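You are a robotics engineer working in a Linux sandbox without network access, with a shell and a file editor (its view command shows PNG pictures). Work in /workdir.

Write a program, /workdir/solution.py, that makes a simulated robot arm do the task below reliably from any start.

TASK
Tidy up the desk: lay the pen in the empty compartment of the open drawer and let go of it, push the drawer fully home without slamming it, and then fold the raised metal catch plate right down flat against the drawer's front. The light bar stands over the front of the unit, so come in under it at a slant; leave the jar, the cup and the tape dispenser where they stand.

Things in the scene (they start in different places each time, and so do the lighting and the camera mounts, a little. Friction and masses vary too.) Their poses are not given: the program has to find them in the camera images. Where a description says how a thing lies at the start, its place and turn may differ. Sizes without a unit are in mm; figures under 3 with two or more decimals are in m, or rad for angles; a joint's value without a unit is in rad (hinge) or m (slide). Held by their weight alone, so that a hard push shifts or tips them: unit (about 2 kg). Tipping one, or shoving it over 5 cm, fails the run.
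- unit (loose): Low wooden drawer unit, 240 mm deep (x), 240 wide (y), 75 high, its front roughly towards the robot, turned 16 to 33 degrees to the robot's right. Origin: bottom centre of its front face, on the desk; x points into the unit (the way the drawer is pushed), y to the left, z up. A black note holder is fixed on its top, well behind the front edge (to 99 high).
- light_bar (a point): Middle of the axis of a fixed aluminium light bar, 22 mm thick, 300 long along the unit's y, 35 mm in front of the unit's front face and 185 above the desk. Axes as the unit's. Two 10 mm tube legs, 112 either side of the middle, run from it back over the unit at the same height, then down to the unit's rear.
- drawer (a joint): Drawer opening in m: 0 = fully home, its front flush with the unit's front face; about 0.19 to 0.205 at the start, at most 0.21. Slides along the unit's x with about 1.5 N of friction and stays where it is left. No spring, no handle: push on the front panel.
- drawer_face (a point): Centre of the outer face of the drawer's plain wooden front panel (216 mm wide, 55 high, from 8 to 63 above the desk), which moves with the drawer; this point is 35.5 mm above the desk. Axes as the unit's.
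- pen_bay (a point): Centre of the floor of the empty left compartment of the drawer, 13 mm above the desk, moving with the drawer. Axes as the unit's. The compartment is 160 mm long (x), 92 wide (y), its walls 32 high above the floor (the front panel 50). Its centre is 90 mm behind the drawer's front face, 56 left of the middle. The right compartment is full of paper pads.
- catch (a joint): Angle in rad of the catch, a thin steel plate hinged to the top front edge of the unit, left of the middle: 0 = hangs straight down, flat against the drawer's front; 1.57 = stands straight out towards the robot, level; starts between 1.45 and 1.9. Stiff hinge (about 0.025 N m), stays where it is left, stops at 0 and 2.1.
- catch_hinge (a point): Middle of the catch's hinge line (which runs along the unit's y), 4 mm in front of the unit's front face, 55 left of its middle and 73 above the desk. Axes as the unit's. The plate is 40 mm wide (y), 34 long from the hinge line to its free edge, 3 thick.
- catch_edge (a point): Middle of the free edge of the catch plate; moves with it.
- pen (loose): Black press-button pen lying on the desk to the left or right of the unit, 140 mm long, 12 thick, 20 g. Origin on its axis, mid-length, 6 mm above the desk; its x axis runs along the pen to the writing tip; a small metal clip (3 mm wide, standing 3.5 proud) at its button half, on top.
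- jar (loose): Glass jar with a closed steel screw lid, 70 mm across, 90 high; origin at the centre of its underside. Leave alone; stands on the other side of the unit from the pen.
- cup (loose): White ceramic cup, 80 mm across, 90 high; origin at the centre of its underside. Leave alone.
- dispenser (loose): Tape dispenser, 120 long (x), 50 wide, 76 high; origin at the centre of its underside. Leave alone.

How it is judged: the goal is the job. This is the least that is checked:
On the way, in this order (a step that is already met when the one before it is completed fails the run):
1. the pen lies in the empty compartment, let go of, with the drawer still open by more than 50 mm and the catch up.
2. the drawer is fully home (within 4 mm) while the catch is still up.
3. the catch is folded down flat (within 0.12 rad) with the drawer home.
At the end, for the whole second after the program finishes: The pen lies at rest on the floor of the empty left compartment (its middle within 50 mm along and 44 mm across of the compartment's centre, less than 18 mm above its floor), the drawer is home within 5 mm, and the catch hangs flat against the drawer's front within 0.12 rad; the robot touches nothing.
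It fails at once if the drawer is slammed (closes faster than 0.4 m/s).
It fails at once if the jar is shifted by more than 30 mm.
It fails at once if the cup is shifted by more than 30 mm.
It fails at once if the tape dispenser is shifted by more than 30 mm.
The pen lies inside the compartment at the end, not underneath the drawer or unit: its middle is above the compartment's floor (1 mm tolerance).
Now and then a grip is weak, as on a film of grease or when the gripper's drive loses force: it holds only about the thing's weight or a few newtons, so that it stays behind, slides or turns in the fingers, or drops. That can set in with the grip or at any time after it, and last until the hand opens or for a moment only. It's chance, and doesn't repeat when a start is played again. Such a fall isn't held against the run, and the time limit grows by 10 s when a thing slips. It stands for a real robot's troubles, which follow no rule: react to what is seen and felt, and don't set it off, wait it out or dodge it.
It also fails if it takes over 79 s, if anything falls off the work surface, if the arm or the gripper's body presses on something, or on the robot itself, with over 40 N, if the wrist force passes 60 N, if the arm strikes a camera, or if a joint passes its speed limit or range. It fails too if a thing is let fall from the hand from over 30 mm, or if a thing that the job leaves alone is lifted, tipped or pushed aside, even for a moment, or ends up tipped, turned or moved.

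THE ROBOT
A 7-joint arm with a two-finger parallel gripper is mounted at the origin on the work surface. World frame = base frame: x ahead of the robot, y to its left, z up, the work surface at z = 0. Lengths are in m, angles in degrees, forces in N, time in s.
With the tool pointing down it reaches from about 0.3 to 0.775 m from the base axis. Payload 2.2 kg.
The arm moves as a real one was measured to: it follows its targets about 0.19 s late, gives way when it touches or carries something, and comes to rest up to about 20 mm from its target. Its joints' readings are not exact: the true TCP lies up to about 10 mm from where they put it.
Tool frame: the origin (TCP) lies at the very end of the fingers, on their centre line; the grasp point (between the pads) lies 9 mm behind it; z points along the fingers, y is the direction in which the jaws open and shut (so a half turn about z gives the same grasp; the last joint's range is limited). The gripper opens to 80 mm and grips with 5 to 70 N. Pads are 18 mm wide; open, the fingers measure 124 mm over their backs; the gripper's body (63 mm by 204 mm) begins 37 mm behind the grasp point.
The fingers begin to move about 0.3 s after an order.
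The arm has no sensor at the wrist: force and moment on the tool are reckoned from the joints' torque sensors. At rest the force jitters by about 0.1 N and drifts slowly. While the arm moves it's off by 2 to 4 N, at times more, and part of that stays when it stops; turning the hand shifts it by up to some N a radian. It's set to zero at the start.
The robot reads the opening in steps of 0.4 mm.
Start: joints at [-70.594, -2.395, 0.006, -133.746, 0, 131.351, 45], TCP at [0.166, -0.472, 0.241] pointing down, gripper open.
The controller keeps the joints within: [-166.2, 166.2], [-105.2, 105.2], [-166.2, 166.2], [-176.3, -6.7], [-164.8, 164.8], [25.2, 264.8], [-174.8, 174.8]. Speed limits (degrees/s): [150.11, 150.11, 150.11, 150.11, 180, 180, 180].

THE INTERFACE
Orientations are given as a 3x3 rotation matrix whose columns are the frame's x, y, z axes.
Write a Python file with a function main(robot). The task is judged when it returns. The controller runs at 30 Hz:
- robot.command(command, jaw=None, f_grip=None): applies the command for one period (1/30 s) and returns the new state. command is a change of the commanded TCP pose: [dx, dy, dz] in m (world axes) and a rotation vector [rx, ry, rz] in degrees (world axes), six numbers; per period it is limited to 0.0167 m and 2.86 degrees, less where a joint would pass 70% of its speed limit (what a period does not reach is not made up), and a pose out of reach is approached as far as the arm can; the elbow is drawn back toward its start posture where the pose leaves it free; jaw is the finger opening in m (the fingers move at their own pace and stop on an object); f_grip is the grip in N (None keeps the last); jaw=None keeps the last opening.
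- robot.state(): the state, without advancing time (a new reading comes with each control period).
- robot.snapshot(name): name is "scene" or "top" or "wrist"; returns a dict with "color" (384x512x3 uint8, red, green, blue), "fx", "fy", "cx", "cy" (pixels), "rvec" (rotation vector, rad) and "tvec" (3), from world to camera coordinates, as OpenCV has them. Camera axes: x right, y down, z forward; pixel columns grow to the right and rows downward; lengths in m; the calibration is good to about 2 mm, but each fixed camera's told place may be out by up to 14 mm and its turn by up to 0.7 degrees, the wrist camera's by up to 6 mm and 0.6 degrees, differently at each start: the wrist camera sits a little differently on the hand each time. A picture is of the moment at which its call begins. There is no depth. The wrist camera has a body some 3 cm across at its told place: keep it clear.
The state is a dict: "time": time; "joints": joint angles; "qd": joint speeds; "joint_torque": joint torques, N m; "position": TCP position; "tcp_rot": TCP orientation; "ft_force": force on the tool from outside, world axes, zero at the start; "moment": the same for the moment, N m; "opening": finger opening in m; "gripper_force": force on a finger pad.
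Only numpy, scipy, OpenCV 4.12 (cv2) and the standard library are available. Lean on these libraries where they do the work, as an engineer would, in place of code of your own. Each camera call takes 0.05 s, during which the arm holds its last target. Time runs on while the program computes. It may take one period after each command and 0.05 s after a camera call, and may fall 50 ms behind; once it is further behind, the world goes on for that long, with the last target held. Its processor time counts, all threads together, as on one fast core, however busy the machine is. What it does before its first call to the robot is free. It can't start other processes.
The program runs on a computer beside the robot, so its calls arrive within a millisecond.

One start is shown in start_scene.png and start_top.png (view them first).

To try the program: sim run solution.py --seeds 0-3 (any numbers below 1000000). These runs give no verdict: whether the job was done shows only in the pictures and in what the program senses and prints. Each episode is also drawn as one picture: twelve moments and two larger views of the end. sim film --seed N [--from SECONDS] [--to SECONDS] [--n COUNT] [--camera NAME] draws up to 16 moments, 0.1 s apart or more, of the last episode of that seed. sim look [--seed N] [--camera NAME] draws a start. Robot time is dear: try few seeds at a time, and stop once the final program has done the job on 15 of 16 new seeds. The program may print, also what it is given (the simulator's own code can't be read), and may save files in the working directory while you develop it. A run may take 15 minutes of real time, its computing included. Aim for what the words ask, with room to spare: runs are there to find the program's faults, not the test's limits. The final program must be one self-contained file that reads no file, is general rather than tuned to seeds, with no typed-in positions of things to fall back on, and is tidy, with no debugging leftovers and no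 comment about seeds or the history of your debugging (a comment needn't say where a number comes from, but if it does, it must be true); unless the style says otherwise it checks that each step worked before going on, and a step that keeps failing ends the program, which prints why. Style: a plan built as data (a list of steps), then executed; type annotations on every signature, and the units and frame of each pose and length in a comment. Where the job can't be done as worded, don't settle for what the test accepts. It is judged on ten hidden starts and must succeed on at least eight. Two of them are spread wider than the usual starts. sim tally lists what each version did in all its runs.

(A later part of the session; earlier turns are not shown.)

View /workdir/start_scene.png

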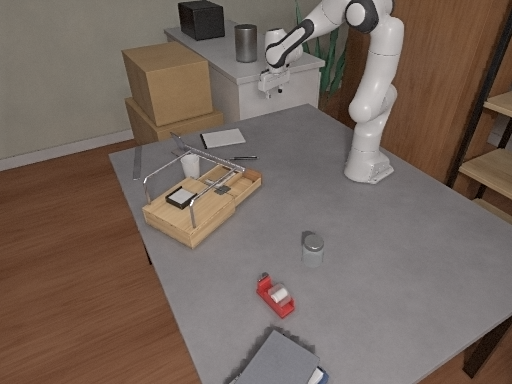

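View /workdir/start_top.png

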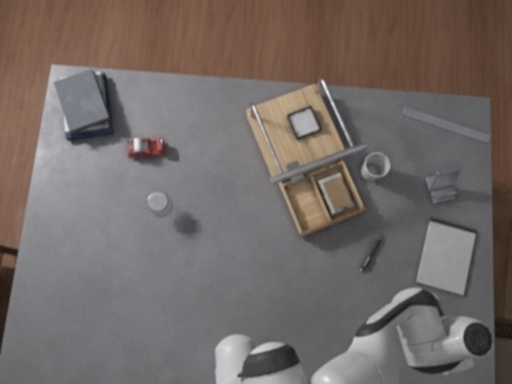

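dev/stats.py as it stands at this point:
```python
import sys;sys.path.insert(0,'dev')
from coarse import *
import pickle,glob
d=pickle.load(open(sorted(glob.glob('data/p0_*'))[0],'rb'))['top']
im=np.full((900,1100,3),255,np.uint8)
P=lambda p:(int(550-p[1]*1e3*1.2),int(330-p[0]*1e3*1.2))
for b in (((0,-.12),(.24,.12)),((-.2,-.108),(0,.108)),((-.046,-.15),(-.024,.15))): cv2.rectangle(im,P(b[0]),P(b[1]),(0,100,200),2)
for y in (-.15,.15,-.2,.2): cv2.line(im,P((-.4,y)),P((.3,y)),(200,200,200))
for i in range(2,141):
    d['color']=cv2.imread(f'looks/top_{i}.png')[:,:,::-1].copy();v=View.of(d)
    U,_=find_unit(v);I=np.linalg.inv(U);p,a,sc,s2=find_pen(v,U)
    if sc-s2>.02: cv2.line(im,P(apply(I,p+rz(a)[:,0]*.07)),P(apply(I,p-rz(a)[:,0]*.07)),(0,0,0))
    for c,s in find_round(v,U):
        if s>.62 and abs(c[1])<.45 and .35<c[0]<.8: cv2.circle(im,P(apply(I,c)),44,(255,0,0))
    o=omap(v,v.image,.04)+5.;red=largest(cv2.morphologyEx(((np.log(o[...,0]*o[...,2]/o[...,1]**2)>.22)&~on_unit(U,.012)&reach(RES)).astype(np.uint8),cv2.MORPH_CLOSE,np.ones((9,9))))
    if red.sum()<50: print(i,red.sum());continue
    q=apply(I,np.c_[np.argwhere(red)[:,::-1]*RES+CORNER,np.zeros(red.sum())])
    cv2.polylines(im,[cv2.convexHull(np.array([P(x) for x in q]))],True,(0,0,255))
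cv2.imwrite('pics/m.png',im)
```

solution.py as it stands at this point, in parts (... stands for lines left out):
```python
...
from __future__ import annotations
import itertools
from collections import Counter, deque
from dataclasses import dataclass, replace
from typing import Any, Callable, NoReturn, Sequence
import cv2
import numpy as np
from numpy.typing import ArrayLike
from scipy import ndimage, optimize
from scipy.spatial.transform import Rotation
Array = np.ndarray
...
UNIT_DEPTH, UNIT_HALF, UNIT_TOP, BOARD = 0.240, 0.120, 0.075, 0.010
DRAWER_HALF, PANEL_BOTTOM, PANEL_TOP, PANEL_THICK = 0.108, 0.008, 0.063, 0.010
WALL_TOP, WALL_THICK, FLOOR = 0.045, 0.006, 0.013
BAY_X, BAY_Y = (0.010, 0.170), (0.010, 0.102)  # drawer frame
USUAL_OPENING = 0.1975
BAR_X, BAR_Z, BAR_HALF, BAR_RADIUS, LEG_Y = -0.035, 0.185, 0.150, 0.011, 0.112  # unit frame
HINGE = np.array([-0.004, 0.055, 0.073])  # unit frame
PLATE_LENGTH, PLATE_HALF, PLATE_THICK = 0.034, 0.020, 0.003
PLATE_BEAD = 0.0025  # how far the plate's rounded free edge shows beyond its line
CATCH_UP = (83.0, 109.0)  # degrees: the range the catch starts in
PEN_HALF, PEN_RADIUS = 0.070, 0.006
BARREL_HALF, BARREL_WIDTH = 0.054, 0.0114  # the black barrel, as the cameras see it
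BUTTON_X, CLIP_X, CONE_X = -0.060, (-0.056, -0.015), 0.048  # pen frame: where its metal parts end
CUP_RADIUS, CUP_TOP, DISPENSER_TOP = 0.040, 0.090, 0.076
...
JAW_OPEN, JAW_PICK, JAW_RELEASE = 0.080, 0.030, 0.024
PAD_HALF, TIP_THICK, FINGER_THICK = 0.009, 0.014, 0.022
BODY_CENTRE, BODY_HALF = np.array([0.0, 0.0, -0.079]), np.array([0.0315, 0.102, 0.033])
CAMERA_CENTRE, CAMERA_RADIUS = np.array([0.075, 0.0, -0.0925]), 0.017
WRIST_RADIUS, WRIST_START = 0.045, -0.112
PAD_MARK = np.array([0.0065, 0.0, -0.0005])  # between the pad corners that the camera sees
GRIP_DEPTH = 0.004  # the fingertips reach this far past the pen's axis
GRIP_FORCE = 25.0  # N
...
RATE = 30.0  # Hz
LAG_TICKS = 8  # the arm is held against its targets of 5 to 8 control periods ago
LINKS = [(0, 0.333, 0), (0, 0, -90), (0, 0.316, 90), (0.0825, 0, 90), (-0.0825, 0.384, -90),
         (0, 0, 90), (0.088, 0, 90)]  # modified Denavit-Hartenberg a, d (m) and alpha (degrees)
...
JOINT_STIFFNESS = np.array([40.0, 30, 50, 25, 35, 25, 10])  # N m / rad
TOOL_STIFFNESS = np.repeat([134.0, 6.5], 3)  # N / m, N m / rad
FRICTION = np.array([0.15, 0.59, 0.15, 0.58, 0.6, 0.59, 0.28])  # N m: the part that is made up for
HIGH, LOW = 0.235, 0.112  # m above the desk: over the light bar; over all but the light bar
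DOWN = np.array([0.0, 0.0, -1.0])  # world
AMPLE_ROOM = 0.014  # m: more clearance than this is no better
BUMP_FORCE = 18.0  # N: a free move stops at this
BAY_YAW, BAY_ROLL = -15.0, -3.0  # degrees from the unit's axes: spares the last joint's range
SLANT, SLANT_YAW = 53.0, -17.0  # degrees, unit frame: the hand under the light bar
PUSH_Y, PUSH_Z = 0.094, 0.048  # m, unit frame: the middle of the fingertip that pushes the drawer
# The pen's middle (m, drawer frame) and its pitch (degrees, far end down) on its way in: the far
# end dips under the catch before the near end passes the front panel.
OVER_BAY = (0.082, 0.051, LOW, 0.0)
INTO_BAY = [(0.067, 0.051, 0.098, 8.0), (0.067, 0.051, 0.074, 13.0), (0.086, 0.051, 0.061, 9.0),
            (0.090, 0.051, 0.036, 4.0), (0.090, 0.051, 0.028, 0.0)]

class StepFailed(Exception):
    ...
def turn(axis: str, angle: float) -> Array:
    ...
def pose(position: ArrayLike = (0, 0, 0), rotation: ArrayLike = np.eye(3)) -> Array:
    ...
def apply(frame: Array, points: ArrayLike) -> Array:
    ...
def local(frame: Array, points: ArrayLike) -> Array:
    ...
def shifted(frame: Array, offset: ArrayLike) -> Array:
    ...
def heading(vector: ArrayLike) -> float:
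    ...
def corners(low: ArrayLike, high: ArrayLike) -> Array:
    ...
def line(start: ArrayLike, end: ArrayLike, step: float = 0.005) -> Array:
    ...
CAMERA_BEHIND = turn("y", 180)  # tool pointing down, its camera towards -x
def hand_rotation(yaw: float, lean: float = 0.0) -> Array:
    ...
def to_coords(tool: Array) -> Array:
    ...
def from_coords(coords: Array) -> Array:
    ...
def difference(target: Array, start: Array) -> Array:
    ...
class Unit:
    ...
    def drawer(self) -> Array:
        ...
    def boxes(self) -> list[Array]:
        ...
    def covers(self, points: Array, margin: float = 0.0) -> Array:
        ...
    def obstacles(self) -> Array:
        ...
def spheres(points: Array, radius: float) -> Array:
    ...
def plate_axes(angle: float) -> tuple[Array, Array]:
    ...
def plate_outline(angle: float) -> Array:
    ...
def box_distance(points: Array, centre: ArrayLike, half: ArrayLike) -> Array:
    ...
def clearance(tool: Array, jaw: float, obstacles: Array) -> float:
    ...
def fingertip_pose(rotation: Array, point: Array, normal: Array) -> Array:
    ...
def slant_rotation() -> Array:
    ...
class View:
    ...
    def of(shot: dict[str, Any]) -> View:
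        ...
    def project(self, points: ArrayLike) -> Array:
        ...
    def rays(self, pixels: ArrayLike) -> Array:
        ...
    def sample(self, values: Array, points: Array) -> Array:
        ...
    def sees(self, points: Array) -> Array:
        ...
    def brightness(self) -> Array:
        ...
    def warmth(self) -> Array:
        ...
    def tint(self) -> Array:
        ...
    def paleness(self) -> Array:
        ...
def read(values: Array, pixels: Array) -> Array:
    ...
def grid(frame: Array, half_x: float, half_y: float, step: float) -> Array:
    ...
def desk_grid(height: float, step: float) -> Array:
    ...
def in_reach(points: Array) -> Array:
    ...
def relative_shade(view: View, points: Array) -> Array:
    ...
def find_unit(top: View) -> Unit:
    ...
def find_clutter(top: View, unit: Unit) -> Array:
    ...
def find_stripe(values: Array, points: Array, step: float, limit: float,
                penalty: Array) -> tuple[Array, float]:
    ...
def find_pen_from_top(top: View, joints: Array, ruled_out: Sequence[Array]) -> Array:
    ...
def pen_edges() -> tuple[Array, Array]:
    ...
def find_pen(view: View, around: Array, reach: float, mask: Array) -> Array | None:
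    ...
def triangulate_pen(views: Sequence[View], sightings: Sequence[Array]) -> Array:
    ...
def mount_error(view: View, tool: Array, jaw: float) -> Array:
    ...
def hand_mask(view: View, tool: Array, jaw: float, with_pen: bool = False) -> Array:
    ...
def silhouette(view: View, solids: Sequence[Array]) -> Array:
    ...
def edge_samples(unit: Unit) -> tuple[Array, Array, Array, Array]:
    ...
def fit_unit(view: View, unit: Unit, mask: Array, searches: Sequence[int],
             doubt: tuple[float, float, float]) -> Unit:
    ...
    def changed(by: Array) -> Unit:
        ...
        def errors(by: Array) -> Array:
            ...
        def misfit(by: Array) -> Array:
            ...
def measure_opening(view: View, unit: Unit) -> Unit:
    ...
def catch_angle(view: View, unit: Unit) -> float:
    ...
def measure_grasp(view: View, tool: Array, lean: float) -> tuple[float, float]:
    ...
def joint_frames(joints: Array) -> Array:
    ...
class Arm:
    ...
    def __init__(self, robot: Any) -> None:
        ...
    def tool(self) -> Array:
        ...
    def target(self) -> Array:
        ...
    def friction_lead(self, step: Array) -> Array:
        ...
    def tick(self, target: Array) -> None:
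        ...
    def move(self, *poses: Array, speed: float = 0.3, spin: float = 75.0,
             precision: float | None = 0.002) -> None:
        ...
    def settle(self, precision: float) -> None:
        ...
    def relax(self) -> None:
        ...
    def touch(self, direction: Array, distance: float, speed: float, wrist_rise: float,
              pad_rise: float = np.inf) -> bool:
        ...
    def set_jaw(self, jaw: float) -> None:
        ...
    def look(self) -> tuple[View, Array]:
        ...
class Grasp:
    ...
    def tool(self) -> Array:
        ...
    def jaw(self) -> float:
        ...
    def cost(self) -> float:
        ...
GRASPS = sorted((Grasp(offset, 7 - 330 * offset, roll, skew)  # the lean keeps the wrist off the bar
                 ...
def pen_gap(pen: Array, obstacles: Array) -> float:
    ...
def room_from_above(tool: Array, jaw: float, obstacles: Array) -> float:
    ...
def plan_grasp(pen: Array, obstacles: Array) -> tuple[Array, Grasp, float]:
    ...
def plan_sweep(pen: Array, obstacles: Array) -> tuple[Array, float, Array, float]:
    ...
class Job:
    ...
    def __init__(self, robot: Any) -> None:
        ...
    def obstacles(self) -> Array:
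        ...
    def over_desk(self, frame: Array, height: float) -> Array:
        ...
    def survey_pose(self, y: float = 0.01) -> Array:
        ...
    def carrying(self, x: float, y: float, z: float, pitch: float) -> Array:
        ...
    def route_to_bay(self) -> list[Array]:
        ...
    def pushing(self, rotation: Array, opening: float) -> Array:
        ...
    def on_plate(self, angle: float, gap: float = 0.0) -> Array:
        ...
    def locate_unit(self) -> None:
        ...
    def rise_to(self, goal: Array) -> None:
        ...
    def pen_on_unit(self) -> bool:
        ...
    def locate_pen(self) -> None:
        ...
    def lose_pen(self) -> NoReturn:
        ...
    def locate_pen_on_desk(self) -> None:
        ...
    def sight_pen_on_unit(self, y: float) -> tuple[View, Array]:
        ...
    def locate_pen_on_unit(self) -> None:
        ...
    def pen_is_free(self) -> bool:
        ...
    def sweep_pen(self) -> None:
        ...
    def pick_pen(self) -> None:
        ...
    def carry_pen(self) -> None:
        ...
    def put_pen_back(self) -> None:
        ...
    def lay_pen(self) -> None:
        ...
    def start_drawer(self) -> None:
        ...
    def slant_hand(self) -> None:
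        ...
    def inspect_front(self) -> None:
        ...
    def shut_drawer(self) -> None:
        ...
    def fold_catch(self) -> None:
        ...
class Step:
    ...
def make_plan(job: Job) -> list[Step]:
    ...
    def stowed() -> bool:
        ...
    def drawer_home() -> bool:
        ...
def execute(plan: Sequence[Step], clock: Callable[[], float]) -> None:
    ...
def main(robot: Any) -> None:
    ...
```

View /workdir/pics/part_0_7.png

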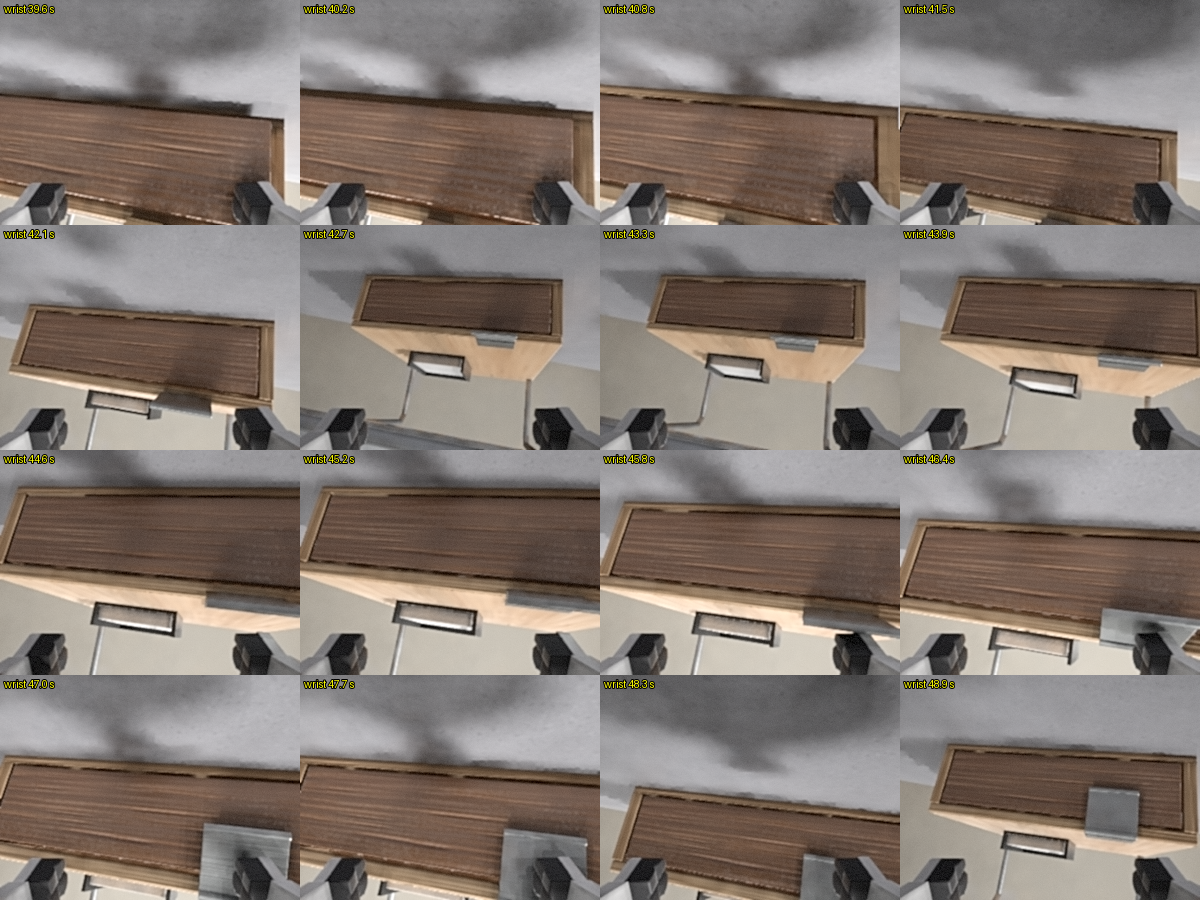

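```bash
cd /workdir && cat > dev/cl3.py <<'E'
import sys;sys.path[:0]=['.','dev']
import solution
from solution import *
bar=spheres(line((BAR_X,-.15,BAR_Z),(BAR_X,.15,BAR_Z),.002),.011)
for sl,yw,pz in ((53,-17,.048),(53,-17,.051),(57,-17,.048),(57,-17,.051),(60,-17,.051),(57,-22,.051),(53,-24,.051),(57,-26,.05)):
    solution.SLANT,solution.SLANT_YAW=sl,yw;R=slant_rotation()
    T=fingertip_pose(R,np.array([0,PUSH_Y,pz]),np.array([-1.,0,0]))
    c=[round(clearance(T,.08,spheres(np.vstack([line(*plate_outline(a)[i:i+2],.002) for i in range(3)]),.002))*1e3,1) for a in (83,95,109)]
    tip=corners((-PAD_HALF,.04,0),(PAD_HALF,.054,0));tp=apply(T,tip);lead=tp[tp[:,0].argmax()]
    b=[]
    for a,g in ((109,.009),(109,0),(95,.009),(70,0)):
        al,out=plate_axes(a);F=fingertip_pose(R,HINGE+al*.022+out*(.0015+g),out);b.append(round(clearance(F,.08,bar)*1e3))
    print(sl,yw,pz,'catch',c,'cam-desk',round((apply(T,CAMERA_CENTRE)[2]-.017)*1e3),'body z',round(apply(T,corners(BODY_CENTRE-BODY_HALF,BODY_CENTRE+BODY_HALF))[:,2].min()*1e3),'lead',(lead*1e3).round(),'bar',b)
E
python3 dev/cl3.py; python3 - <<'E'
import pickle,glob,numpy as np
np.set_printoptions(precision=0,suppress=True,linewidth=170)
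for f in sorted(glob.glob('/workdir/data/r_*')):
    log,_,_=pickle.load(open(f,'rb'));Q=np.array([s['joints'] for _,_,s in log]);t=np.array([s['time'] for _,_,s in log])
    print(Q.min(0),Q.max(0));[print('  ',k,Q[np.searchsorted(t,k)]) for k in (21,28,37.3,40)]
E
```

```text
53 -17 0.048 catch [12.3, 7.9, 4.4] cam-desk 35 body z 43 lead [ -0. 101.  54.] bar [15, 24, 23, 41]
53 -17 0.051 catch [14.0, 9.7, 6.2] cam-desk 38 body z 46 lead [ -0. 101.  57.] bar [15, 24, 23, 41]
57 -17 0.048 catch [12.2, 8.2, 5.2] cam-desk 26 body z 39 lead [  0. 101.  54.] bar [20, 28, 27, 46]
57 -17 0.051 catch [13.9, 9.9, 6.9] cam-desk 29 body z 42 lead [  0. 101.  57.] bar [20, 28, 27, 46]
60 -17 0.051 catch [13.7, 10.1, 7.4] cam-desk 22 body z 40 lead [  0. 101.  58.] bar [23, 32, 30, 49]
57 -22 0.051 catch [15.0, 12.3, 9.3] cam-desk 31 body z 40 lead [  0. 101.  57.] bar [19, 27, 26, 45]
53 -24 0.051 catch [15.0, 13.0, 9.4] cam-desk 42 body z 43 lead [  0. 101.  56.] bar [13, 22, 21, 39]
57 -26 0.05 catch [15.9, 13.8, 10.7] cam-desk 33 body z 38 lead [  0. 101.  56.] bar [17, 26, 25, 43]
[ -71.  -13.   -8. -152.  -17.  120. -149.] [  18.   47.   16. -111.    9.  243.   45.]
   21 [   8.   30.   -2. -125.   -8.  159. -125.]
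   28 [   4.   15.   -2. -149.   -1.  165. -134.]
   37.3 [   8.   45.    1. -143.    7.  242. -144.]
   40 [  16.   47.   -5. -126.    9.  227. -142.]
[ -71.  -17.  -18. -160.  -14.  123. -142.] [  24.   46.   13. -118.    9.  248.   45.]
   21 [  13.   27.   -4. -135.   -9.  169. -123.]
   28 [   8.   13.   -2. -151.    1.  166. -136.]
   37.3 [  20.   44.   -7. -150.    6.  247. -137.]
   40 [  22.   46.   -7. -131.    9.  230. -139.]
[ -71.  -10.   -9. -154.  -10.  122. -149.] [  20.   46.   18. -114.    1.  246.   45.]
   21 [   3.   29.   -5. -131.   -5.  163. -136.]
   28 [  -4.   17.   -3. -145.   -0.  163. -146.]
   37.3 [  -5.   43.    3. -143.   -2.  239. -149.]
   40 [  -1.   45.    0. -137.   -1.  236. -147.]
```

```bash
cd /workdir && cat dev/kin.py; sed -n 1,60p dev/tune.py
```

```text
import numpy as np
from scipy.spatial.transform import Rotation as Rot
DH=[(0,.333,0),(0,0,-90),(0,.316,90),(.0825,0,90),(-.0825,.384,-90),(0,0,90),(.088,0,90)]
Q0=np.radians([-70.594,-2.395,0.006,-133.746,0,131.351,45])
LO=np.radians([-166.2,-105.2,-166.2,-176.3,-164.8,25.2,-174.8]);HI=np.radians([166.2,105.2,166.2,-6.7,164.8,264.8,174.8])
def fk(q):
    T=np.eye(4);out=[]
    for (a,d,al),t in zip(DH,q):
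        al=np.radians(al);ca,sa,c,s=np.cos(al),np.sin(al),np.cos(t),np.sin(t)
        T=T@np.array([[c,-s,0,a],[s*ca,c*ca,-sa,-d*sa],[s*sa,c*sa,ca,d*ca],[0,0,0,1]]);out.append(T)
    E=np.eye(4);E[:3,:3]=Rot.from_euler('z',-45,degrees=True).as_matrix();E[2,3]=.107+.1124
    out.append(T@E);return out
def jac(F):
    p=F[-1][:3,3]
    return np.array([np.r_[np.cross(T[:3,2],p-T[:3,3]),T[:3,2]] for T in F[:7]]).T
def track(q,p,R,n=60,k=0.1,lim=False):
    F=fk(q);p0=F[-1][:3,3];R0=F[-1][:3,:3];rv=Rot.from_matrix(R@R0.T).as_rotvec()
    for i in range(1,n+16):
        s=min(1,i/n);F=fk(q);J=jac(F)
        e=np.r_[p0+s*(p-p0)-F[-1][:3,3],Rot.from_matrix(Rot.from_rotvec(s*rv).as_matrix()@R0@F[-1][:3,:3].T).as_rotvec()]
        Jp=J.T@np.linalg.inv(J@J.T+1e-5*np.eye(6))
        q=q+Jp@e+k*(np.eye(7)-np.linalg.pinv(J)@J)@(Q0-q)
        if lim:q=np.clip(q,LO,HI)
    return q
def ori(yaw,tilt,roll):
    # yaw of approach, tilt from vertical (fingers point forward), roll about the tool axis; roll 0 = camera on far/upper side
    return (Rot.from_euler('z',yaw,degrees=True)*Rot.from_euler('y',-tilt,degrees=True)*Rot.from_euler('x',180,degrees=True)*Rot.from_euler('z',roll,degrees=True)).as_matrix()
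SPH={4:[(0,.055,0,.055),(0,.08,0,.052),(0,0,-.22,.06),(0,.05,-.18,.05),(0,.085,-.11,.035),(0,.09,-.06,.04)],5:[(0,0,0,.052),(.088,.03,0,.052),(.088,-.01,0,.05),(.04,0,0,.052)],6:[(0,0,.06,.045),(0,0,.085,.044),(.04,.04,.085,.025),(.055,.055,.085,.02)]}
def spheres(F):
    return np.array([np.r_[(F[i]@np.r_[s[:3],1])[:3],s[3]] for i in SPH for s in SPH[i]])
if __name__=='__main__':
    np.set_printoptions(precision=3,suppress=True,linewidth=150)
    print(fk(np.radians([ -70.5955,-2.0482,0.0084,-133.6965,0,131.3444,45.0028]))[-1])
    for (ux,uy,yaw) in [(.62,0,25),(.58,-.08,33),(.66,.08,16)]:
      U=np.eye(4);U[:3,:3]=Rot.from_euler('z',yaw,degrees=True).as_matrix();U[:3,3]=ux,uy,0
      print('unit',ux,uy,yaw)
      for roll,tilt,az in [(0,50,0),(0,60,0),(0,70,0),(0,80,0),(180,0,0),(180,30,0),(180,45,0),(180,45,-15),(-180,45,0),(-180,45,15)]:
        q=track(Q0,np.array([.45,0,.25]),ori(0,0,0))
        q=track(q,np.array([.45,0,.25]),ori(0,0,-roll/2))
        q=track(q,np.array([.45,0,.25]),ori(0,0,-roll*.9))
        res=[]
        for x,z in [(-.22,.04),(-.028,.095),(-.025,.065),(-.008,.05),(0,.03)]:
            q=track(q,(U@[x,.055,z,1])[:3],ori(yaw+az,tilt,roll),n=30)
            F=fk(q);S=spheres(F);T=np.linalg.inv(U)@F[-1]
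            cam=(T@[.075,0,-.0925,1])[:3]
            Su=(np.linalg.inv(U)@np.c_[S[:,:3],np.ones(len(S))].T).T
            res.append('t%3d b%3d c%3d q7 %4d'%(1e3*(S[:,2]-S[:,3]).min(),1e3*(np.hypot(Su[:,0]+.035,Su[:,2]-.185)-S[:,3]-.011).min(),1e3*(np.hypot(cam[0]+.035,cam[2]-.185)-.026),np.degrees(q[6])))
        print(roll,tilt,az,' | '.join(res),np.degrees(q).round())
import sys;sys.path[:0]=['dev','.']
import numpy as np,kin,solution as S
from kin import fk,jac,Q0,Rot,LO,HI
from collections import deque
np.set_printoptions(precision=1,suppress=True,linewidth=170)
X=np.load('data/model.npz')['x'];KQ=np.array([40,30,50,25,35,25,10.]);DQ=np.array([4,6,5,5,3,2,1.]);VM=np.radians([150.11]*4+[180]*3)*.7/30
class Mock:
    def __init__(s,fs=1,kx=1): s.q=Q0.copy();s.c=Q0.copy();s.h=deque([s.c]*5,maxlen=5);s.v=np.zeros(7);s.t=0;s.f=X[6:13]*fs;s.kx=kx;s.o=.08
    def state(s):
        T=fk(s.q)[-1];return dict(time=s.t,joints=np.degrees(s.q),qd=np.degrees(s.v),position=T[:3,3],tcp_rot=T[:3,:3],ft_force=np.zeros(3),opening=s.o)
    def command(s,c,jaw=None,f_grip=None):
        c=np.array(c);c[:3]/=max(1,np.linalg.norm(c[:3])/.0167);c[3:]/=max(1,np.linalg.norm(c[3:])/2.86)
        T=fk(s.c)[-1];p=T[:3,3]+c[:3];R=Rot.from_rotvec(c[3:],degrees=True).as_matrix()@T[:3,:3];q=s.c
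        for it in range(2):
            F=fk(q);J=jac(F);P=np.linalg.pinv(J);q=q+P@np.r_[p-F[-1][:3,3],Rot.from_matrix(R@F[-1][:3,:3].T).as_rotvec()]
            if it==0:q=q+(np.eye(7)-P@J)@(np.r_[0,0,.0235,0,.01,0,0]*(Q0-q))
            q=np.clip(q,LO,HI)
        s.c=s.c+(q-s.c)/max(1,(np.abs(q-s.c)/VM).max());s.h.append(s.c)
        F=fk(s.q);J=jac(F);K=J.T@(np.repeat(X[1:3]*s.kx,3)[:,None]*J)+np.diag(KQ);A=J.T@(np.repeat(X[3:5]*s.kx,3)[:,None]*J)+np.diag(DQ*X[5])+K/60
        g=np.zeros(7);g[1]=-70*np.hypot(*F[-1][:2,3]);g[3]=19;g[5]=2
        t=K@(.84*s.h[0]+.16*s.h[1]-s.q)-X[13:20]*g/30;v=s.v;f=s.f
        for it in range(5):
            for j in range(7):
                r=t[j]-A[j]@v+A[j,j]*v[j];v[j]=(r-f[j] if r>f[j] else r+f[j] if r<-f[j] else 0)/A[j,j]
        s.q=s.q+v/30;s.t+=1/30;s.o=jaw;return s.state()
def make(ki,kp,ff,delta,lag,f13=1,drift=1,jac_=None):
    class A(S.Arm):
        def __init__(a,r):
            super().__init__(r);a.s=np.zeros(7);a.e=np.zeros(6);a.log=[];a.T=deque([a.tool]*12,maxlen=12);a.u=np.zeros(6)
        def tick(a,target,gain=0):
            e=np.mean([S.difference(a.T[-k],a.tool) for k in lag],0)
            d=S.difference(target,a.target)+ki*e
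            J=jac(fk(np.radians(a.state['joints'])));P=np.linalg.pinv(J,rcond=.02);U=np.r_[1,1,1,[np.pi/180]*3]
            dq=P@(d*U)+drift*(np.eye(7)-P@J)@np.radians(a.state['qd'])/30
            s=np.clip(a.s+np.clip(dq/np.radians(delta),-.6,.6),-1,1)
            K=J.T@(np.repeat(X[1:3],3)[:,None]*J)+np.diag(KQ)
            c=d+kp*(e-a.e)+ff*J@(np.linalg.solve(K,X[6:13]*np.r_[f13,1,f13,1,1,1,1]*(s-a.s)) if jac_ is None else np.radians(jac_)*(s-a.s))/U
            a.s=s;a.e=e;a.targets.append(target);a.T.append(target);a.state=a.robot.command(c,jaw=a.jaw);a.log.append(e)
    return A
def trial(a):
    res=[];tt=[]
    for fs,kx,ux,uy,yaw,px,py,pa in [(1,1,.65,0,16,.39,.37,90),(.8,1,.6,-.08,30,.45,-.3,150),(1.25,2,.62,.1,25,.5,.3,200)]:
        arm=make(*a)(Mock(fs,kx));job=S.Job(arm.robot);job.arm=arm;job.unit=S.Unit(S.pose([ux,uy,0],S.turn('z',yaw)),.2);job.grasp=S.hand_in_pen(.003,0)
        def seg(f):
            n=len(arm.log);f();E=np.array(arm.log[n:]);r.append(np.linalg.norm(E[:,:3],axis=1).max()*1e3);t.append(len(E)/30)
        r=[];t=[]
        try:
          G=S.pose([px,py,.006],S.turn('z',pa+180))@job.grasp
          seg(lambda:arm.move(S.shifted(G,[0,0,.23]),precision=.004));seg(lambda:arm.move(S.shifted(G,[0,0,.09]),precision=.003));seg(lambda:arm.move(S.shifted(G,[0,0,.014]),speed=.15,precision=.0015))
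          seg(lambda:arm.touch(np.array([0,0,-1.]),.016,.02,3));arm.move(S.shifted(G,[0,0,.11]),precision=None)
          seg(lambda:arm.move(job.carrying(*S.OVER_BAY),speed=.22));P=[job.carrying(*p) for p in S.INTO_BAY]
          seg(lambda:arm.move(*P[:2],speed=.06,spin=20,precision=.0015));seg(lambda:arm.move(*P[2:],speed=.03,spin=12,precision=.0015))
        except S.StepFailed as e: return '%s %s'%(a,e)
        res.append(r);tt.append(sum(t))
    return '%s %s %s'%(a,np.max(res,0),np.array(tt))
if __name__=='__main__':
    from multiprocessing import Pool
    L=(6,7,8)
    for l in Pool(4).imap(trial,eval(sys.argv[1])): print(l)
```

```bash
cd /workdir && cat > dev/layouts.py <<'E'
import sys;sys.path.insert(0,'.')
from solution import *
import pickle,glob
from multiprocessing import Pool
d=pickle.load(open(sorted(glob.glob('data/p0_*'))[0],'rb'));q=d['state']['joints'];d=d['top']
def job(i):
    d['color']=cv2.imread(f'looks/top_{i}.png')[:,:,::-1].copy();top=View.of(d)
    try:
        u=fit_unit(top,find_unit(top),np.zeros((384,512),np.float32),(5,5),(.01,.0005,.003))
        return i,(u.frame,u.opening,find_clutter(top,u),find_pen_from_top(top,q,[]))
    except StepFailed as e: print(i,e)
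L=dict(r for r in Pool(4).map(job,range(2,141)) if r);pickle.dump(L,open('data/layouts.pkl','wb'))
A=np.array([[*v[0][:2,3],heading(v[0][:3,0]),heading(v[0][:3,0])-heading(v[0][:3,3]),np.hypot(*v[0][:2,3])] for v in L.values()]);print(A.min(0),A.max(0),[list(L)[k] for k in A.argmin(0)],[list(L)[k] for k in A.argmax(0)])
E
python3 dev/layouts.py
cat > dev/mock.py <<'E'
import sys,io,contextlib,pickle,os;os.environ['OMP_NUM_THREADS']=os.environ['OPENBLAS_NUM_THREADS']='1';sys.path[:0]=['dev','.']
import numpy as np,kin,solution as S
from solution import *
from tune import Mock
L=pickle.load(open('data/layouts.pkl','rb'))
class World(Mock):
    def __init__(w,lay,slip=None):
        super().__init__();w.U,w.op,w.cl,w.P=lay;w.P=w.P.copy();w.P[2,3]=.006;w.U=w.U.copy();w.U[2,3]=0;w.held=None;w.F=np.zeros(3);w.pad=0;w.catch=100.;w.slip=slip;w.rec=[];w.j=[.08]*9;w.tg=None;w.drop=None
    def state(w): return dict(super().state(),ft_force=w.F,gripper_force=w.pad)
    def snapshot(w,n): w.t+=.2;return dict(color=np.zeros((384,512,3),np.uint8),fx=1,fy=1,cx=0,cy=0,rvec=np.zeros(3),tvec=np.zeros(3))
    def rest(w):
        u=Unit(w.U,w.op);w.P=pose([*w.P[:2,3],.019 if u.covers(w.P[:3,3]) else .006],turn('z',heading(w.P[:3,0])));w.held=None
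    def command(w,c,jaw=None,f_grip=None):
        o=w.o;super().command(c,jaw);w.j.append(w.j[-1] if jaw is None else jaw);T=kin.fk(w.q)[-1];o+=np.clip(w.j[-9]-o,-.002,.002);u=Unit(w.U,w.op)
        p=local(w.P,T[:3,3])
        if w.held is None and o<.0112<=o+.0021 and abs(p[0])<.06 and abs(p[1])<.01 and p[2]<.004: w.held=np.linalg.inv(T)@w.P;w.tg=w.tg or w.t
        if w.held is not None:
            w.P=T@w.held
            if o>.013: w.rest()
            elif w.slip and w.t>w.tg+w.slip: w.slip=None;w.rest();w.drop=local(u.drawer,w.P[:3,3]);o=.011
            else: o=max(o,.0112)
        w.o=o;w.F=np.zeros(3);w.pad=0;x,y,z=local(w.U,T[:3,3])
        if z<(.014 if u.covers(T[:3,3]) else .001): w.F=np.array([0,0,6.])
        tip=local(w.U,apply(T,corners((-.009,o/2,0),(.009,o/2+.014,0))));lead=tip[tip[:,0].argmax()]
        if o>.07 and abs(lead[1])<.11 and lead[2]<.063 and -w.op<lead[0]<-w.op+.02: w.op=max(0,-lead[0]);w.pad=.8 if w.op else 2
        if o>.07 and .035<lead[1]<.075 and .035<lead[2]<.075 and lead[0]>-.0055 and w.op==0: w.pad=2;w.catch=0
        if len(w.j)%3==0: w.rec.append((w.t,w.q.copy(),o,w.op,w.P.copy() if w.held is not None else None))
        return w.state()
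def run(a):
    i,slip,warp=a;lay=list(L[i])
    if warp is not None:
        M=lay[0]@pose(warp[:2]+[0],turn('z',warp[2]))@np.linalg.inv(lay[0]);lay=[M@lay[0],lay[1],np.c_[apply(M,lay[2][:,:3]),lay[2][:,3]],M@lay[3]]
    w=World(lay,slip);U=lambda *k:Unit(w.U,w.op)
    S.mount_error=lambda *k:np.zeros(3);S.find_unit=S.fit_unit=S.measure_opening=U;S.find_clutter=lambda *k:w.cl.copy();S.find_pen_from_top=lambda *k:w.P.copy()
    S.find_pen=lambda v,*k:v.frame@w.P if abs(v.frame[0,3])>1e-6 and abs(v.frame[0,0]-1)>1e-6 else w.P.copy();S.catch_angle=lambda *k:w.catch;S.hand_mask=lambda *k:None
    S.triangulate_pen=lambda v,p:p[0]
    job=Job(w);S.measure_grasp=lambda *k:(job.grasp.offset,0);out=io.StringIO()
    sw=job.sweep_pen;lp=job.locate_pen
    def lp2():
        if sweeping[0]: w.P=job.pen.copy();sweeping[0]=False
        lp()
    def sw2(): sweeping[0]=True;sw();sweeping[0]=False
    sweeping=[False];job.locate_pen=lp2;job.sweep_pen=sw2
    with contextlib.redirect_stdout(out): execute(make_plan(job),lambda:w.t)
    R={k:(1,0) for k in('bar','cl','unit','pen','armbar','armcl','armdesk')};O0=Unit(w.U,lay[1]).obstacles();bar=O0[O0[:,3]>0]
    for t,q,o,op,P in w.rec:
        F=kin.fk(q);T=F[-1];Sp=kin.spheres(F);d=lambda O:(np.linalg.norm(Sp[:,None,:3]-O[None,:,:3],axis=2)-Sp[:,3:]-O[:,3]).min()
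        v=dict(bar=clearance(T,o,bar),armbar=d(bar),armdesk=(Sp[:,2]-Sp[:,3]).min())
        if len(w.cl): v.update(cl=clearance(T,o,w.cl),armcl=d(w.cl))
        if op==lay[1] and local(w.U,T[:3,3])[0]>-op-.005: v['unit']=clearance(T,o,O0[O0[:,3]==0])
        if P is not None: v['pen']=pen_gap(P,np.vstack([O0,w.cl]))
        for k in v: R[k]=min(R[k],(v[k],t))
    Q=np.array([r[1] for r in w.rec]);m=np.degrees(np.minimum(Q-kin.LO,kin.HI-Q).min(0))
    return i,w.t,R,m,out.getvalue(),w.drop
if __name__=='__main__':
    from multiprocessing import Pool
    exec(sys.argv[2] if len(sys.argv)>2 else '');jobs=eval(sys.argv[1]);res=Pool(4).map(run,jobs,1)
    for j,(i,t,R,m,o,dr) in zip(jobs,res):
        bad=[l for l in o.splitlines() if 'failed' in l or 'Giving' in l];low={k:(round(v[0]*1e3),round(v[1],1)) for k,v in R.items() if v[0]<(.002 if k in('unit','pen') else .005)}
        if bad or low or m.min()<2 or t>60: print(j,round(t,1),low,'q%d %.0f'%(m.argmin()+1,m.min()),'' if dr is None else (dr*1e3).round(),*bad[:4])
    print('time',np.percentile([r[1] for r in res],[0,50,100]).round(1),'margins',np.min([r[3] for r in res],0).round(),{k:round(min(r[2][k][0] for r in res)*1e3) for k in res[0][2]})
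E
sed -i 's/SLANT, SLANT_YAW = 53.0, -17.0/SLANT, SLANT_YAW = 55.0, -22.0/; s/PUSH_Y, PUSH_Z = 0.094, 0.048/PUSH_Y, PUSH_Z = 0.094, 0.050/' solution.py
time python3 dev/mock.py "[(i,None,None) for i in L]" 2>&1 | sed 's/np.float64//g' | tail -60
```

```text
[ 0.53451112 -0.1360646   9.66631196  2.75195501  0.54557659] [ 0.69869367  0.16839474 34.11312432 42.75332563  0.70601072] [75, 129, 58, 4, 75] [82, 62, 44, 44, 82]
(3, None, None) 46.8 {'bar': (4, 31.8), 'pen': (-1, 19.6)} q7 15 
(4, None, None) 46.0 {'unit': (1, 10.5)} q4 16 
(8, None, None) 51.2 {'bar': (4, 35.8)} q6 5 
(9, None, None) 35.1 {} q2 -1   33.2 s  failed: see the catch stand up: the arm stays 90 mm from its target  35.1 s  failed: see the catch stand up: the arm stays 93 mm from its target Giving up: 'see the catch stand up' has failed 2 times.
(18, None, None) 44.1 {'pen': (-3, 17.4)} q7 16 
(22, None, None) 47.3 {'bar': (2, 32.3), 'unit': (0, 21.9)} q7 2 
(24, None, None) 50.8 {'cl': (2, 41.4)} q6 8 
(26, None, None) 49.3 {'bar': (-2, 33.9)} q7 1 
(30, None, None) 45.2 {} q7 2 
(33, None, None) 36.7 {'unit': (0, 23.7), 'pen': (-5, 22.6)} q7 24   27.5 s  failed: see the pen lie in the bay: what is seen afterwards is not as it should be  29.8 s  failed: grip the pen: there is no room for the hand round the pen  32.1 s  failed: grip the pen: there is no room for the hand round the pen  34.4 s  failed: grip the pen: there is no room for the hand round the pen
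(35, None, None) 48.1 {'bar': (-1, 33.1)} q7 1 
(38, None, None) 46.6 {'bar': (3, 31.4)} q7 1 
(43, None, None) 45.5 {'bar': (2, 30.4)} q7 5 
(44, None, None) 47.9 {'bar': (-3, 32.9)} q7 1 
(45, None, None) 47.3 {'bar': (5, 32.1)} q7 9 
(46, None, None) 51.0 {'bar': (0, 36.3)} q7 7 
(47, None, None) 45.4 {} q5 1 
(48, None, None) 46.5 {} q5 1 
(51, None, None) 49.8 {'cl': (4, 28.4)} q6 11 
(56, None, None) 47.2 {'pen': (-1, 20.2)} q7 11 
(57, None, None) 75.3 {'unit': (2, 28.8), 'pen': (-6, 17.8)} q4 29   23.2 s  failed: see the pen lie in the bay: what is seen afterwards is not as it should be  40.5 s  failed: see the pen lie in the bay: what is seen afterwards is not as it should be  57.9 s  failed: see the pen lie in the bay: what is seen afterwards is not as it should be  75.3 s  failed: see the pen lie in the bay: what is seen afterwards is not as it should be
(60, None, None) 52.0 {'bar': (-4, 36.5)} q4 0   28.0 s  failed: push the drawer half way: the arm stays 12 mm from its target
(61, None, None) 44.5 {'unit': (0, 18.9)} q7 5 
(63, None, None) 45.3 {'unit': (0, 20.3)} q6 17 
(64, None, None) 45.1 {} q7 1 
(69, None, None) 33.9 {'unit': (0, 20.6), 'pen': (-6, 19.1)} q7 21   24.4 s  failed: see the pen lie in the bay: what is seen afterwards is not as it should be  26.8 s  failed: grip the pen: there is no room for the hand round the pen  29.1 s  failed: grip the pen: there is no room for the hand round the pen  31.5 s  failed: grip the pen: there is no room for the hand round the pen
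(71, None, None) 11.0 {} q7 22    9.2 s  failed: grip the pen: there is no room for the hand round the pen   9.8 s  failed: grip the pen: there is no room for the hand round the pen  10.4 s  failed: grip the pen: there is no room for the hand round the pen  11.0 s  failed: grip the pen: there is no room for the hand round the pen
(75, None, None) 49.1 {'bar': (-2, 33.3)} q7 1 
(79, None, None) 63.9 {'bar': (-2, 32.8), 'unit': (-1, 31.3), 'pen': (-6, 20.5)} q6 17   25.2 s  failed: see the pen lie in the bay: what is seen afterwards is not as it should be
(80, None, None) 49.3 {'bar': (5, 34.3)} q7 15 
(81, None, None) 48.9 {'cl': (-3, 14.0), 'unit': (0, 34.6)} q2 -0   47.1 s  failed: see the catch stand up: the arm stays 71 mm from its target  48.9 s  failed: see the catch stand up: the arm stays 92 mm from its target Giving up: 'see the catch stand up' has failed 2 times.
(86, None, None) 47.8 {'bar': (5, 32.8)} q7 5 
(87, None, None) 47.3 {'cl': (5, 37.9)} q7 9 
(88, None, None) 33.4 {} q2 -0   31.5 s  failed: see the catch stand up: the arm stays 62 mm from its target  33.4 s  failed: see the catch stand up: the arm stays 64 mm from its target Giving up: 'see the catch stand up' has failed 2 times.
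(94, None, None) 44.8 {'pen': (2, 18.7)} q4 16 
(100, None, None) 35.0 {} q2 -0   33.1 s  failed: see the catch stand up: the arm stays 58 mm from its target  35.0 s  failed: see the catch stand up: the arm stays 65 mm from its target Giving up: 'see the catch stand up' has failed 2 times.
(103, None, None) 50.8 {'bar': (4, 35.7)} q7 6 
(104, None, None) 46.0 {'unit': (0, 20.9)} q6 16 
(107, None, None) 46.5 {'bar': (4, 31.4)} q7 1 
(109, None, None) 44.2 {'pen': (-2, 18.2)} q6 18 
(111, None, None) 50.9 {'bar': (4, 35.6)} q7 6 
(113, None, None) 49.8 {'unit': (0, 24.6)} q6 10 
(114, None, None) 45.3 {'bar': (4, 30.3)} q7 13 
(115, None, None) 46.5 {'bar': (0, 31.4)} q7 3 
(116, None, None) 50.8 {'bar': (4, 35.8)} q7 9 
(117, None, None) 46.3 {'pen': (0, 19.7)} q6 10 
(118, None, None) 60.4 {} q6 18 
(120, None, None) 51.2 {'bar': (-3, 35.8)} q4 0   27.4 s  failed: push the drawer half way: the arm stays 10 mm from its target
(122, None, None) 43.5 {'pen': (0, 11.3)} q6 17 
(123, None, None) 49.2 {'bar': (2, 33.9), 'unit': (0, 23.6)} q7 1 
(126, None, None) 38.2 {'cl': (-3, 20.9)} q7 1   13.7 s  failed: make room round the pen: the arm stays 13 mm from its target  21.9 s  failed: make room round the pen: the arm stays 13 mm from its target  30.1 s  failed: make room round the pen: the arm stays 13 mm from its target  38.2 s  failed: make room round the pen: the arm stays 13 mm from its target
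(128, None, None) 36.1 {} q5 1   34.2 s  failed: see the catch stand up: the arm stays 27 mm from its target  36.1 s  failed: see the catch stand up: the arm stays 26 mm from its target Giving up: 'see the catch stand up' has failed 2 times.
(129, None, None) 61.7 {'bar': (-3, 46.3)} q7 1   37.9 s  failed: push the drawer half way: the arm stays 10 mm from its target
(132, None, None) 47.5 {'bar': (1, 32.2)} q7 1 
(134, None, None) 48.7 {'bar': (3, 33.4)} q7 1 
(135, None, None) 45.3 {'bar': (-2, 30.3), 'pen': (2, 18.2)} q7 1 
(137, None, None) 47.1 {'bar': (4, 32.1)} q7 6 
(138, None, None) 46.9 {'cl': (-1, 37.5)} q6 20 
(140, None, None) 44.5 {'cl': (4, 11.9)} q7 12 
time [11.  46.3 75.3] margins [47. -1. 84.  0.  1.  4.  0.] {'bar': -4, 'cl': -3, 'unit': -1, 'pen': -6, 'armbar': 12, 'armcl': 9, 'armdesk': 31}

real	2m17.833s
user	8m58.964s
sys	0m0.240s
```

```bash
cd /workdir && python3 - <<'E'
s=open('dev/mock.py').read()
s=s.replace("w.held=np.linalg.inv(T)@w.P;w.tg","a=np.cross(T[:3,1],[0,0,1.]);a*=np.sign(a@w.P[:3,0])/np.linalg.norm(a);w.P=pose(T[:3,3]*[1,1,0]-a*p[0]+[0,0,w.P[2,3]],np.c_[a,np.cross(-T[:3,2]+a*(a@T[:3,2]),a),-T[:3,2]+a*(a@T[:3,2])]);w.P[:3,:3]/=np.linalg.norm(w.P[:3,:3],axis=0);w.held=np.linalg.inv(T)@w.P;w.tg")
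s=s.replace("    return i,w.t,R,m,out.getvalue(),w.drop","""    ph=[(float(l[:5]),l.split(': ')[1]) for l in out.getvalue().splitlines() if ' s  ' in l];name=lambda t:next((n[:14] for k,n in ph if t<=k),'')
    R={k:(v[0],v[1],name(v[1])) for k,v in R.items()};M=np.minimum(Q-kin.LO,kin.HI-Q).min(1);qn=name(w.rec[M.argmin()][0])
    if os.environ.get('V'):
        print(out.getvalue());[print('%.1f'%r[0],np.degrees(r[1]).round(),(local(w.U,kin.fk(r[1])[-1][:3,3])*1e3).round()) for r in w.rec[::4] if eval(os.environ['V'],dict(t=r[0]))]
    return i,w.t,R,m,out.getvalue(),w.drop,qn""")
s=s.replace("(i,t,R,m,o,dr)","(i,t,R,m,o,dr,qn)").replace("(round(v[0]*1e3),round(v[1],1))","(round(v[0]*1e3),round(v[1],1),v[2])").replace("m.min()),''","m.min()),qn if m.min()<3 else '',''").replace("*bad[:4]","*bad[:1],len(bad)")
open('dev/mock.py','w').write(s)
E
python3 - <<'E'
import sys;sys.path.insert(0,'/workdir')
from solution import *
import pickle
L=pickle.load(open('/workdir/data/layouts.pkl','rb'))
for i in (9,81,88,100,128,47,48,26,35,44,60,120,129,24,138,87,51,126):
    U=L[i][0];print(i,(U[:2,3]*1e3).round(),round(heading(U[:3,0])),'rel',round(heading(U[:3,0])-heading(U[:3,3])))
E
V='t>26' python3 dev/mock.py "[(9,None,None)]" | sed 's/np.float64//g' | tail -24;  V='22<t<36' python3 dev/mock.py "[(44,None,None)]" | sed 's/np.float64//g' | tail -38
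```

```text
9 [ 588. -104.] 31 rel 41
81 [604. -60.] 25 rel 31
88 [616.  34.] 23 rel 20
100 [622. -50.] 17 rel 21
128 [614.   1.] 21 rel 21
47 [620.  24.] 16 rel 13
48 [609.  92.] 21 rel 12
26 [ 548. -124.] 26 rel 39
35 [597. -86.] 30 rel 39
44 [638. -97.] 34 rel 43
60 [ 542. -102.] 31 rel 41
120 [ 556. -109.] 30 rel 41
129 [ 557. -136.] 28 rel 42
24 [596.  78.] 21 rel 14
138 [663. 151.] 32 rel 19
87 [622. 120.] 21 rel 10
51 [595. -88.] 18 rel 27
126 [619. -46.] 32 rel 36
26.7 [ -19.   19.    3. -142.   -3.  161. -164.] [-127.   48.   49.]
27.1 [ -21.   17.    3. -143.   -3.  160. -165.] [-140.   45.   59.]
27.5 [ -21.   -1.    3. -145.   -0.  143. -168.] [-152.   46.  167.]
27.9 [ -21.  -10.    3. -143.    0.  133. -169.] [-153.   47.  238.]
28.3 [ -21.   -4.    4. -136.    1.  133. -152.] [-120.   27.  241.]
28.7 [ -20.    5.    4. -126.   -0.  130. -135.] [-78.  -0. 234.]
29.1 [ -20.    5.    4. -126.   -0.  131. -135.] [-76.  -2. 233.]
29.5 [ -19.    2.    4. -137.    0.  153. -135.] [-73.  -5. 223.]
29.9 [ -16.    1.    3. -149.   11.  181. -143.] [-78.   3. 215.]
30.3 [ -16.    1.    9. -146.   60.  186. -165.] [-92.  -6. 222.]
30.7 [  -4.    5.   -2. -135.  109.  186. -172.] [-98. -11. 219.]
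31.1 [  34.   10.  -43. -132.  137.  181. -173.] [-93.  -2. 200.]
31.5 [  68.   23.  -76. -142.  143.  161. -174.] [-100.   24.  165.]
31.9 [  78.   47.  -82. -152.  145.  137. -174.] [-110.   39.  149.]
32.3 [  82.   72.  -80. -157.  153.  116. -175.] [-112.   39.  149.]
32.7 [  86.   95.  -74. -160.  163.  101. -175.] [-114.   40.  147.]
33.1 [  89.  105.  -70. -161.  164.   92. -175.] [-112.   63.  117.]
33.5 [  90.  106.  -69. -161.  164.   87. -175.] [-104.   84.  107.]
33.9 [  90.  106.  -69. -161.  164.   83. -175.] [-99.  95. 104.]
34.3 [  90.  106.  -70. -162.  164.   82. -175.] [-95.  96. 110.]
34.7 [  89.  106.  -71. -162.  164.   80. -175.] [-93.  97. 115.]
35.1 [  88.  106.  -72. -162.  164.   78. -175.] [-92.  96. 119.]
(9, None, None) 35.1 {} q2 -1 see the catch    33.2 s  failed: see the catch stand up: the arm stays 90 mm from its target 3
time [35.1 35.1 35.1] margins [76. -1. 84. 15.  1. 53.  0.] {'bar': 16, 'cl': 15, 'unit': 7, 'pen': 4, 'armbar': 22, 'armcl': 61, 'armdesk': 88}
The desk is tidy.

22.1 [ -14.   29.    1. -134.    0.  169. -167.] [-111.   52.   17.]
22.5 [ -16.   19.    1. -137.    1.  162. -169.] [-125.   49.   78.]
22.9 [ -16.   12.    1. -140.    1.  158. -170.] [-136.   54.  116.]
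23.3 [ -16.    2.    1. -138.    1.  146. -170.] [-134.   53.  194.]
23.7 [ -16.    5.    2. -123.   -3.  125. -166.] [-123.   33.  240.]
24.3 [ -15.    8.    2. -120.   -4.  123. -166.] [-114.   27.  235.]
24.7 [ -16.    7.    1. -126.   -4.  129. -167.] [-139.   30.  207.]
25.1 [ -20.    6.   -2. -142.   -1.  146. -173.] [-213.   44.  139.]
25.5 [ -24.   14.   -1. -147.    2.  161. -173.] [-245.   53.   66.]
25.9 [ -25.   17.   -0. -145.    0.  163. -174.] [-242.   49.   48.]
26.3 [ -27.   17.    1. -145.   -1.  163. -174.] [-242.   49.   49.]
26.7 [ -28.   17.    2. -145.   -2.  163. -174.] [-241.   49.   49.]
27.1 [ -29.   17.    3. -145.   -3.  163. -174.] [-241.   48.   50.]
27.5 [ -28.   17.    3. -144.   -3.  162. -174.] [-231.   48.   51.]
27.9 [ -25.   19.    3. -141.   -3.  160. -172.] [-199.   49.   51.]
28.3 [ -22.   21.    3. -137.   -3.  159. -169.] [-166.   49.   50.]
28.7 [ -19.   24.    3. -133.   -3.  157. -167.] [-134.   49.   50.]
29.1 [ -18.   24.    3. -132.   -3.  156. -166.] [-126.   49.   49.]
29.5 [ -20.   18.    3. -135.   -3.  152. -168.] [-148.   43.   88.]
29.9 [ -20.    2.    3. -135.   -1.  136. -170.] [-155.   49.  204.]
30.3 [ -20.   -1.    3. -132.   -0.  132. -168.] [-150.   44.  239.]
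30.7 [ -18.    9.    4. -120.   -0.  129. -141.] [-95.  14. 239.]
31.1 [ -17.   13.    3. -115.   -1.  127. -134.] [-77.  -3. 233.]
31.5 [ -16.   12.    3. -118.   -1.  134. -134.] [-75.  -6. 230.]
31.9 [ -16.    8.    2. -133.   -1.  163. -134.] [-77.  -5. 217.]
32.3 [  -2.   11.  -14. -144.  -11.  194. -125.] [-81.   3. 206.]
32.7 [   0.   21.  -16. -146.   -7.  220. -126.] [-84.   1. 190.]
33.1 [  -3.   22.  -14. -146.  -12.  223. -127.] [-84.   6. 182.]
33.5 [ -12.   23.  -13. -146.  -30.  226. -129.] [-96.  20. 169.]
33.9 [ -19.   27.  -12. -144.  -46.  231. -134.] [-108.   35.  156.]
34.5 [ -21.   29.  -11. -143.  -49.  233. -136.] [-111.   39.  149.]
34.9 [ -23.   33.  -10. -145.  -48.  237. -141.] [-133.   46.  124.]
35.3 [ -25.   43.   -8. -142.  -44.  242. -147.] [-142.   52.   65.]
35.7 [ -25.   45.   -8. -141.  -43.  243. -148.] [-141.   49.   56.]
(44, None, None) 47.9 {'bar': (-3, 32.9, 'see the catch ')} q7 1 push the drawe  0
time [47.9 47.9 47.9] margins [ 96.  58. 144.   3. 115.  22.   1.] {'bar': -3, 'cl': 88, 'unit': 6, 'pen': 4, 'armbar': 16, 'armcl': 127, 'armdesk': 54}
```

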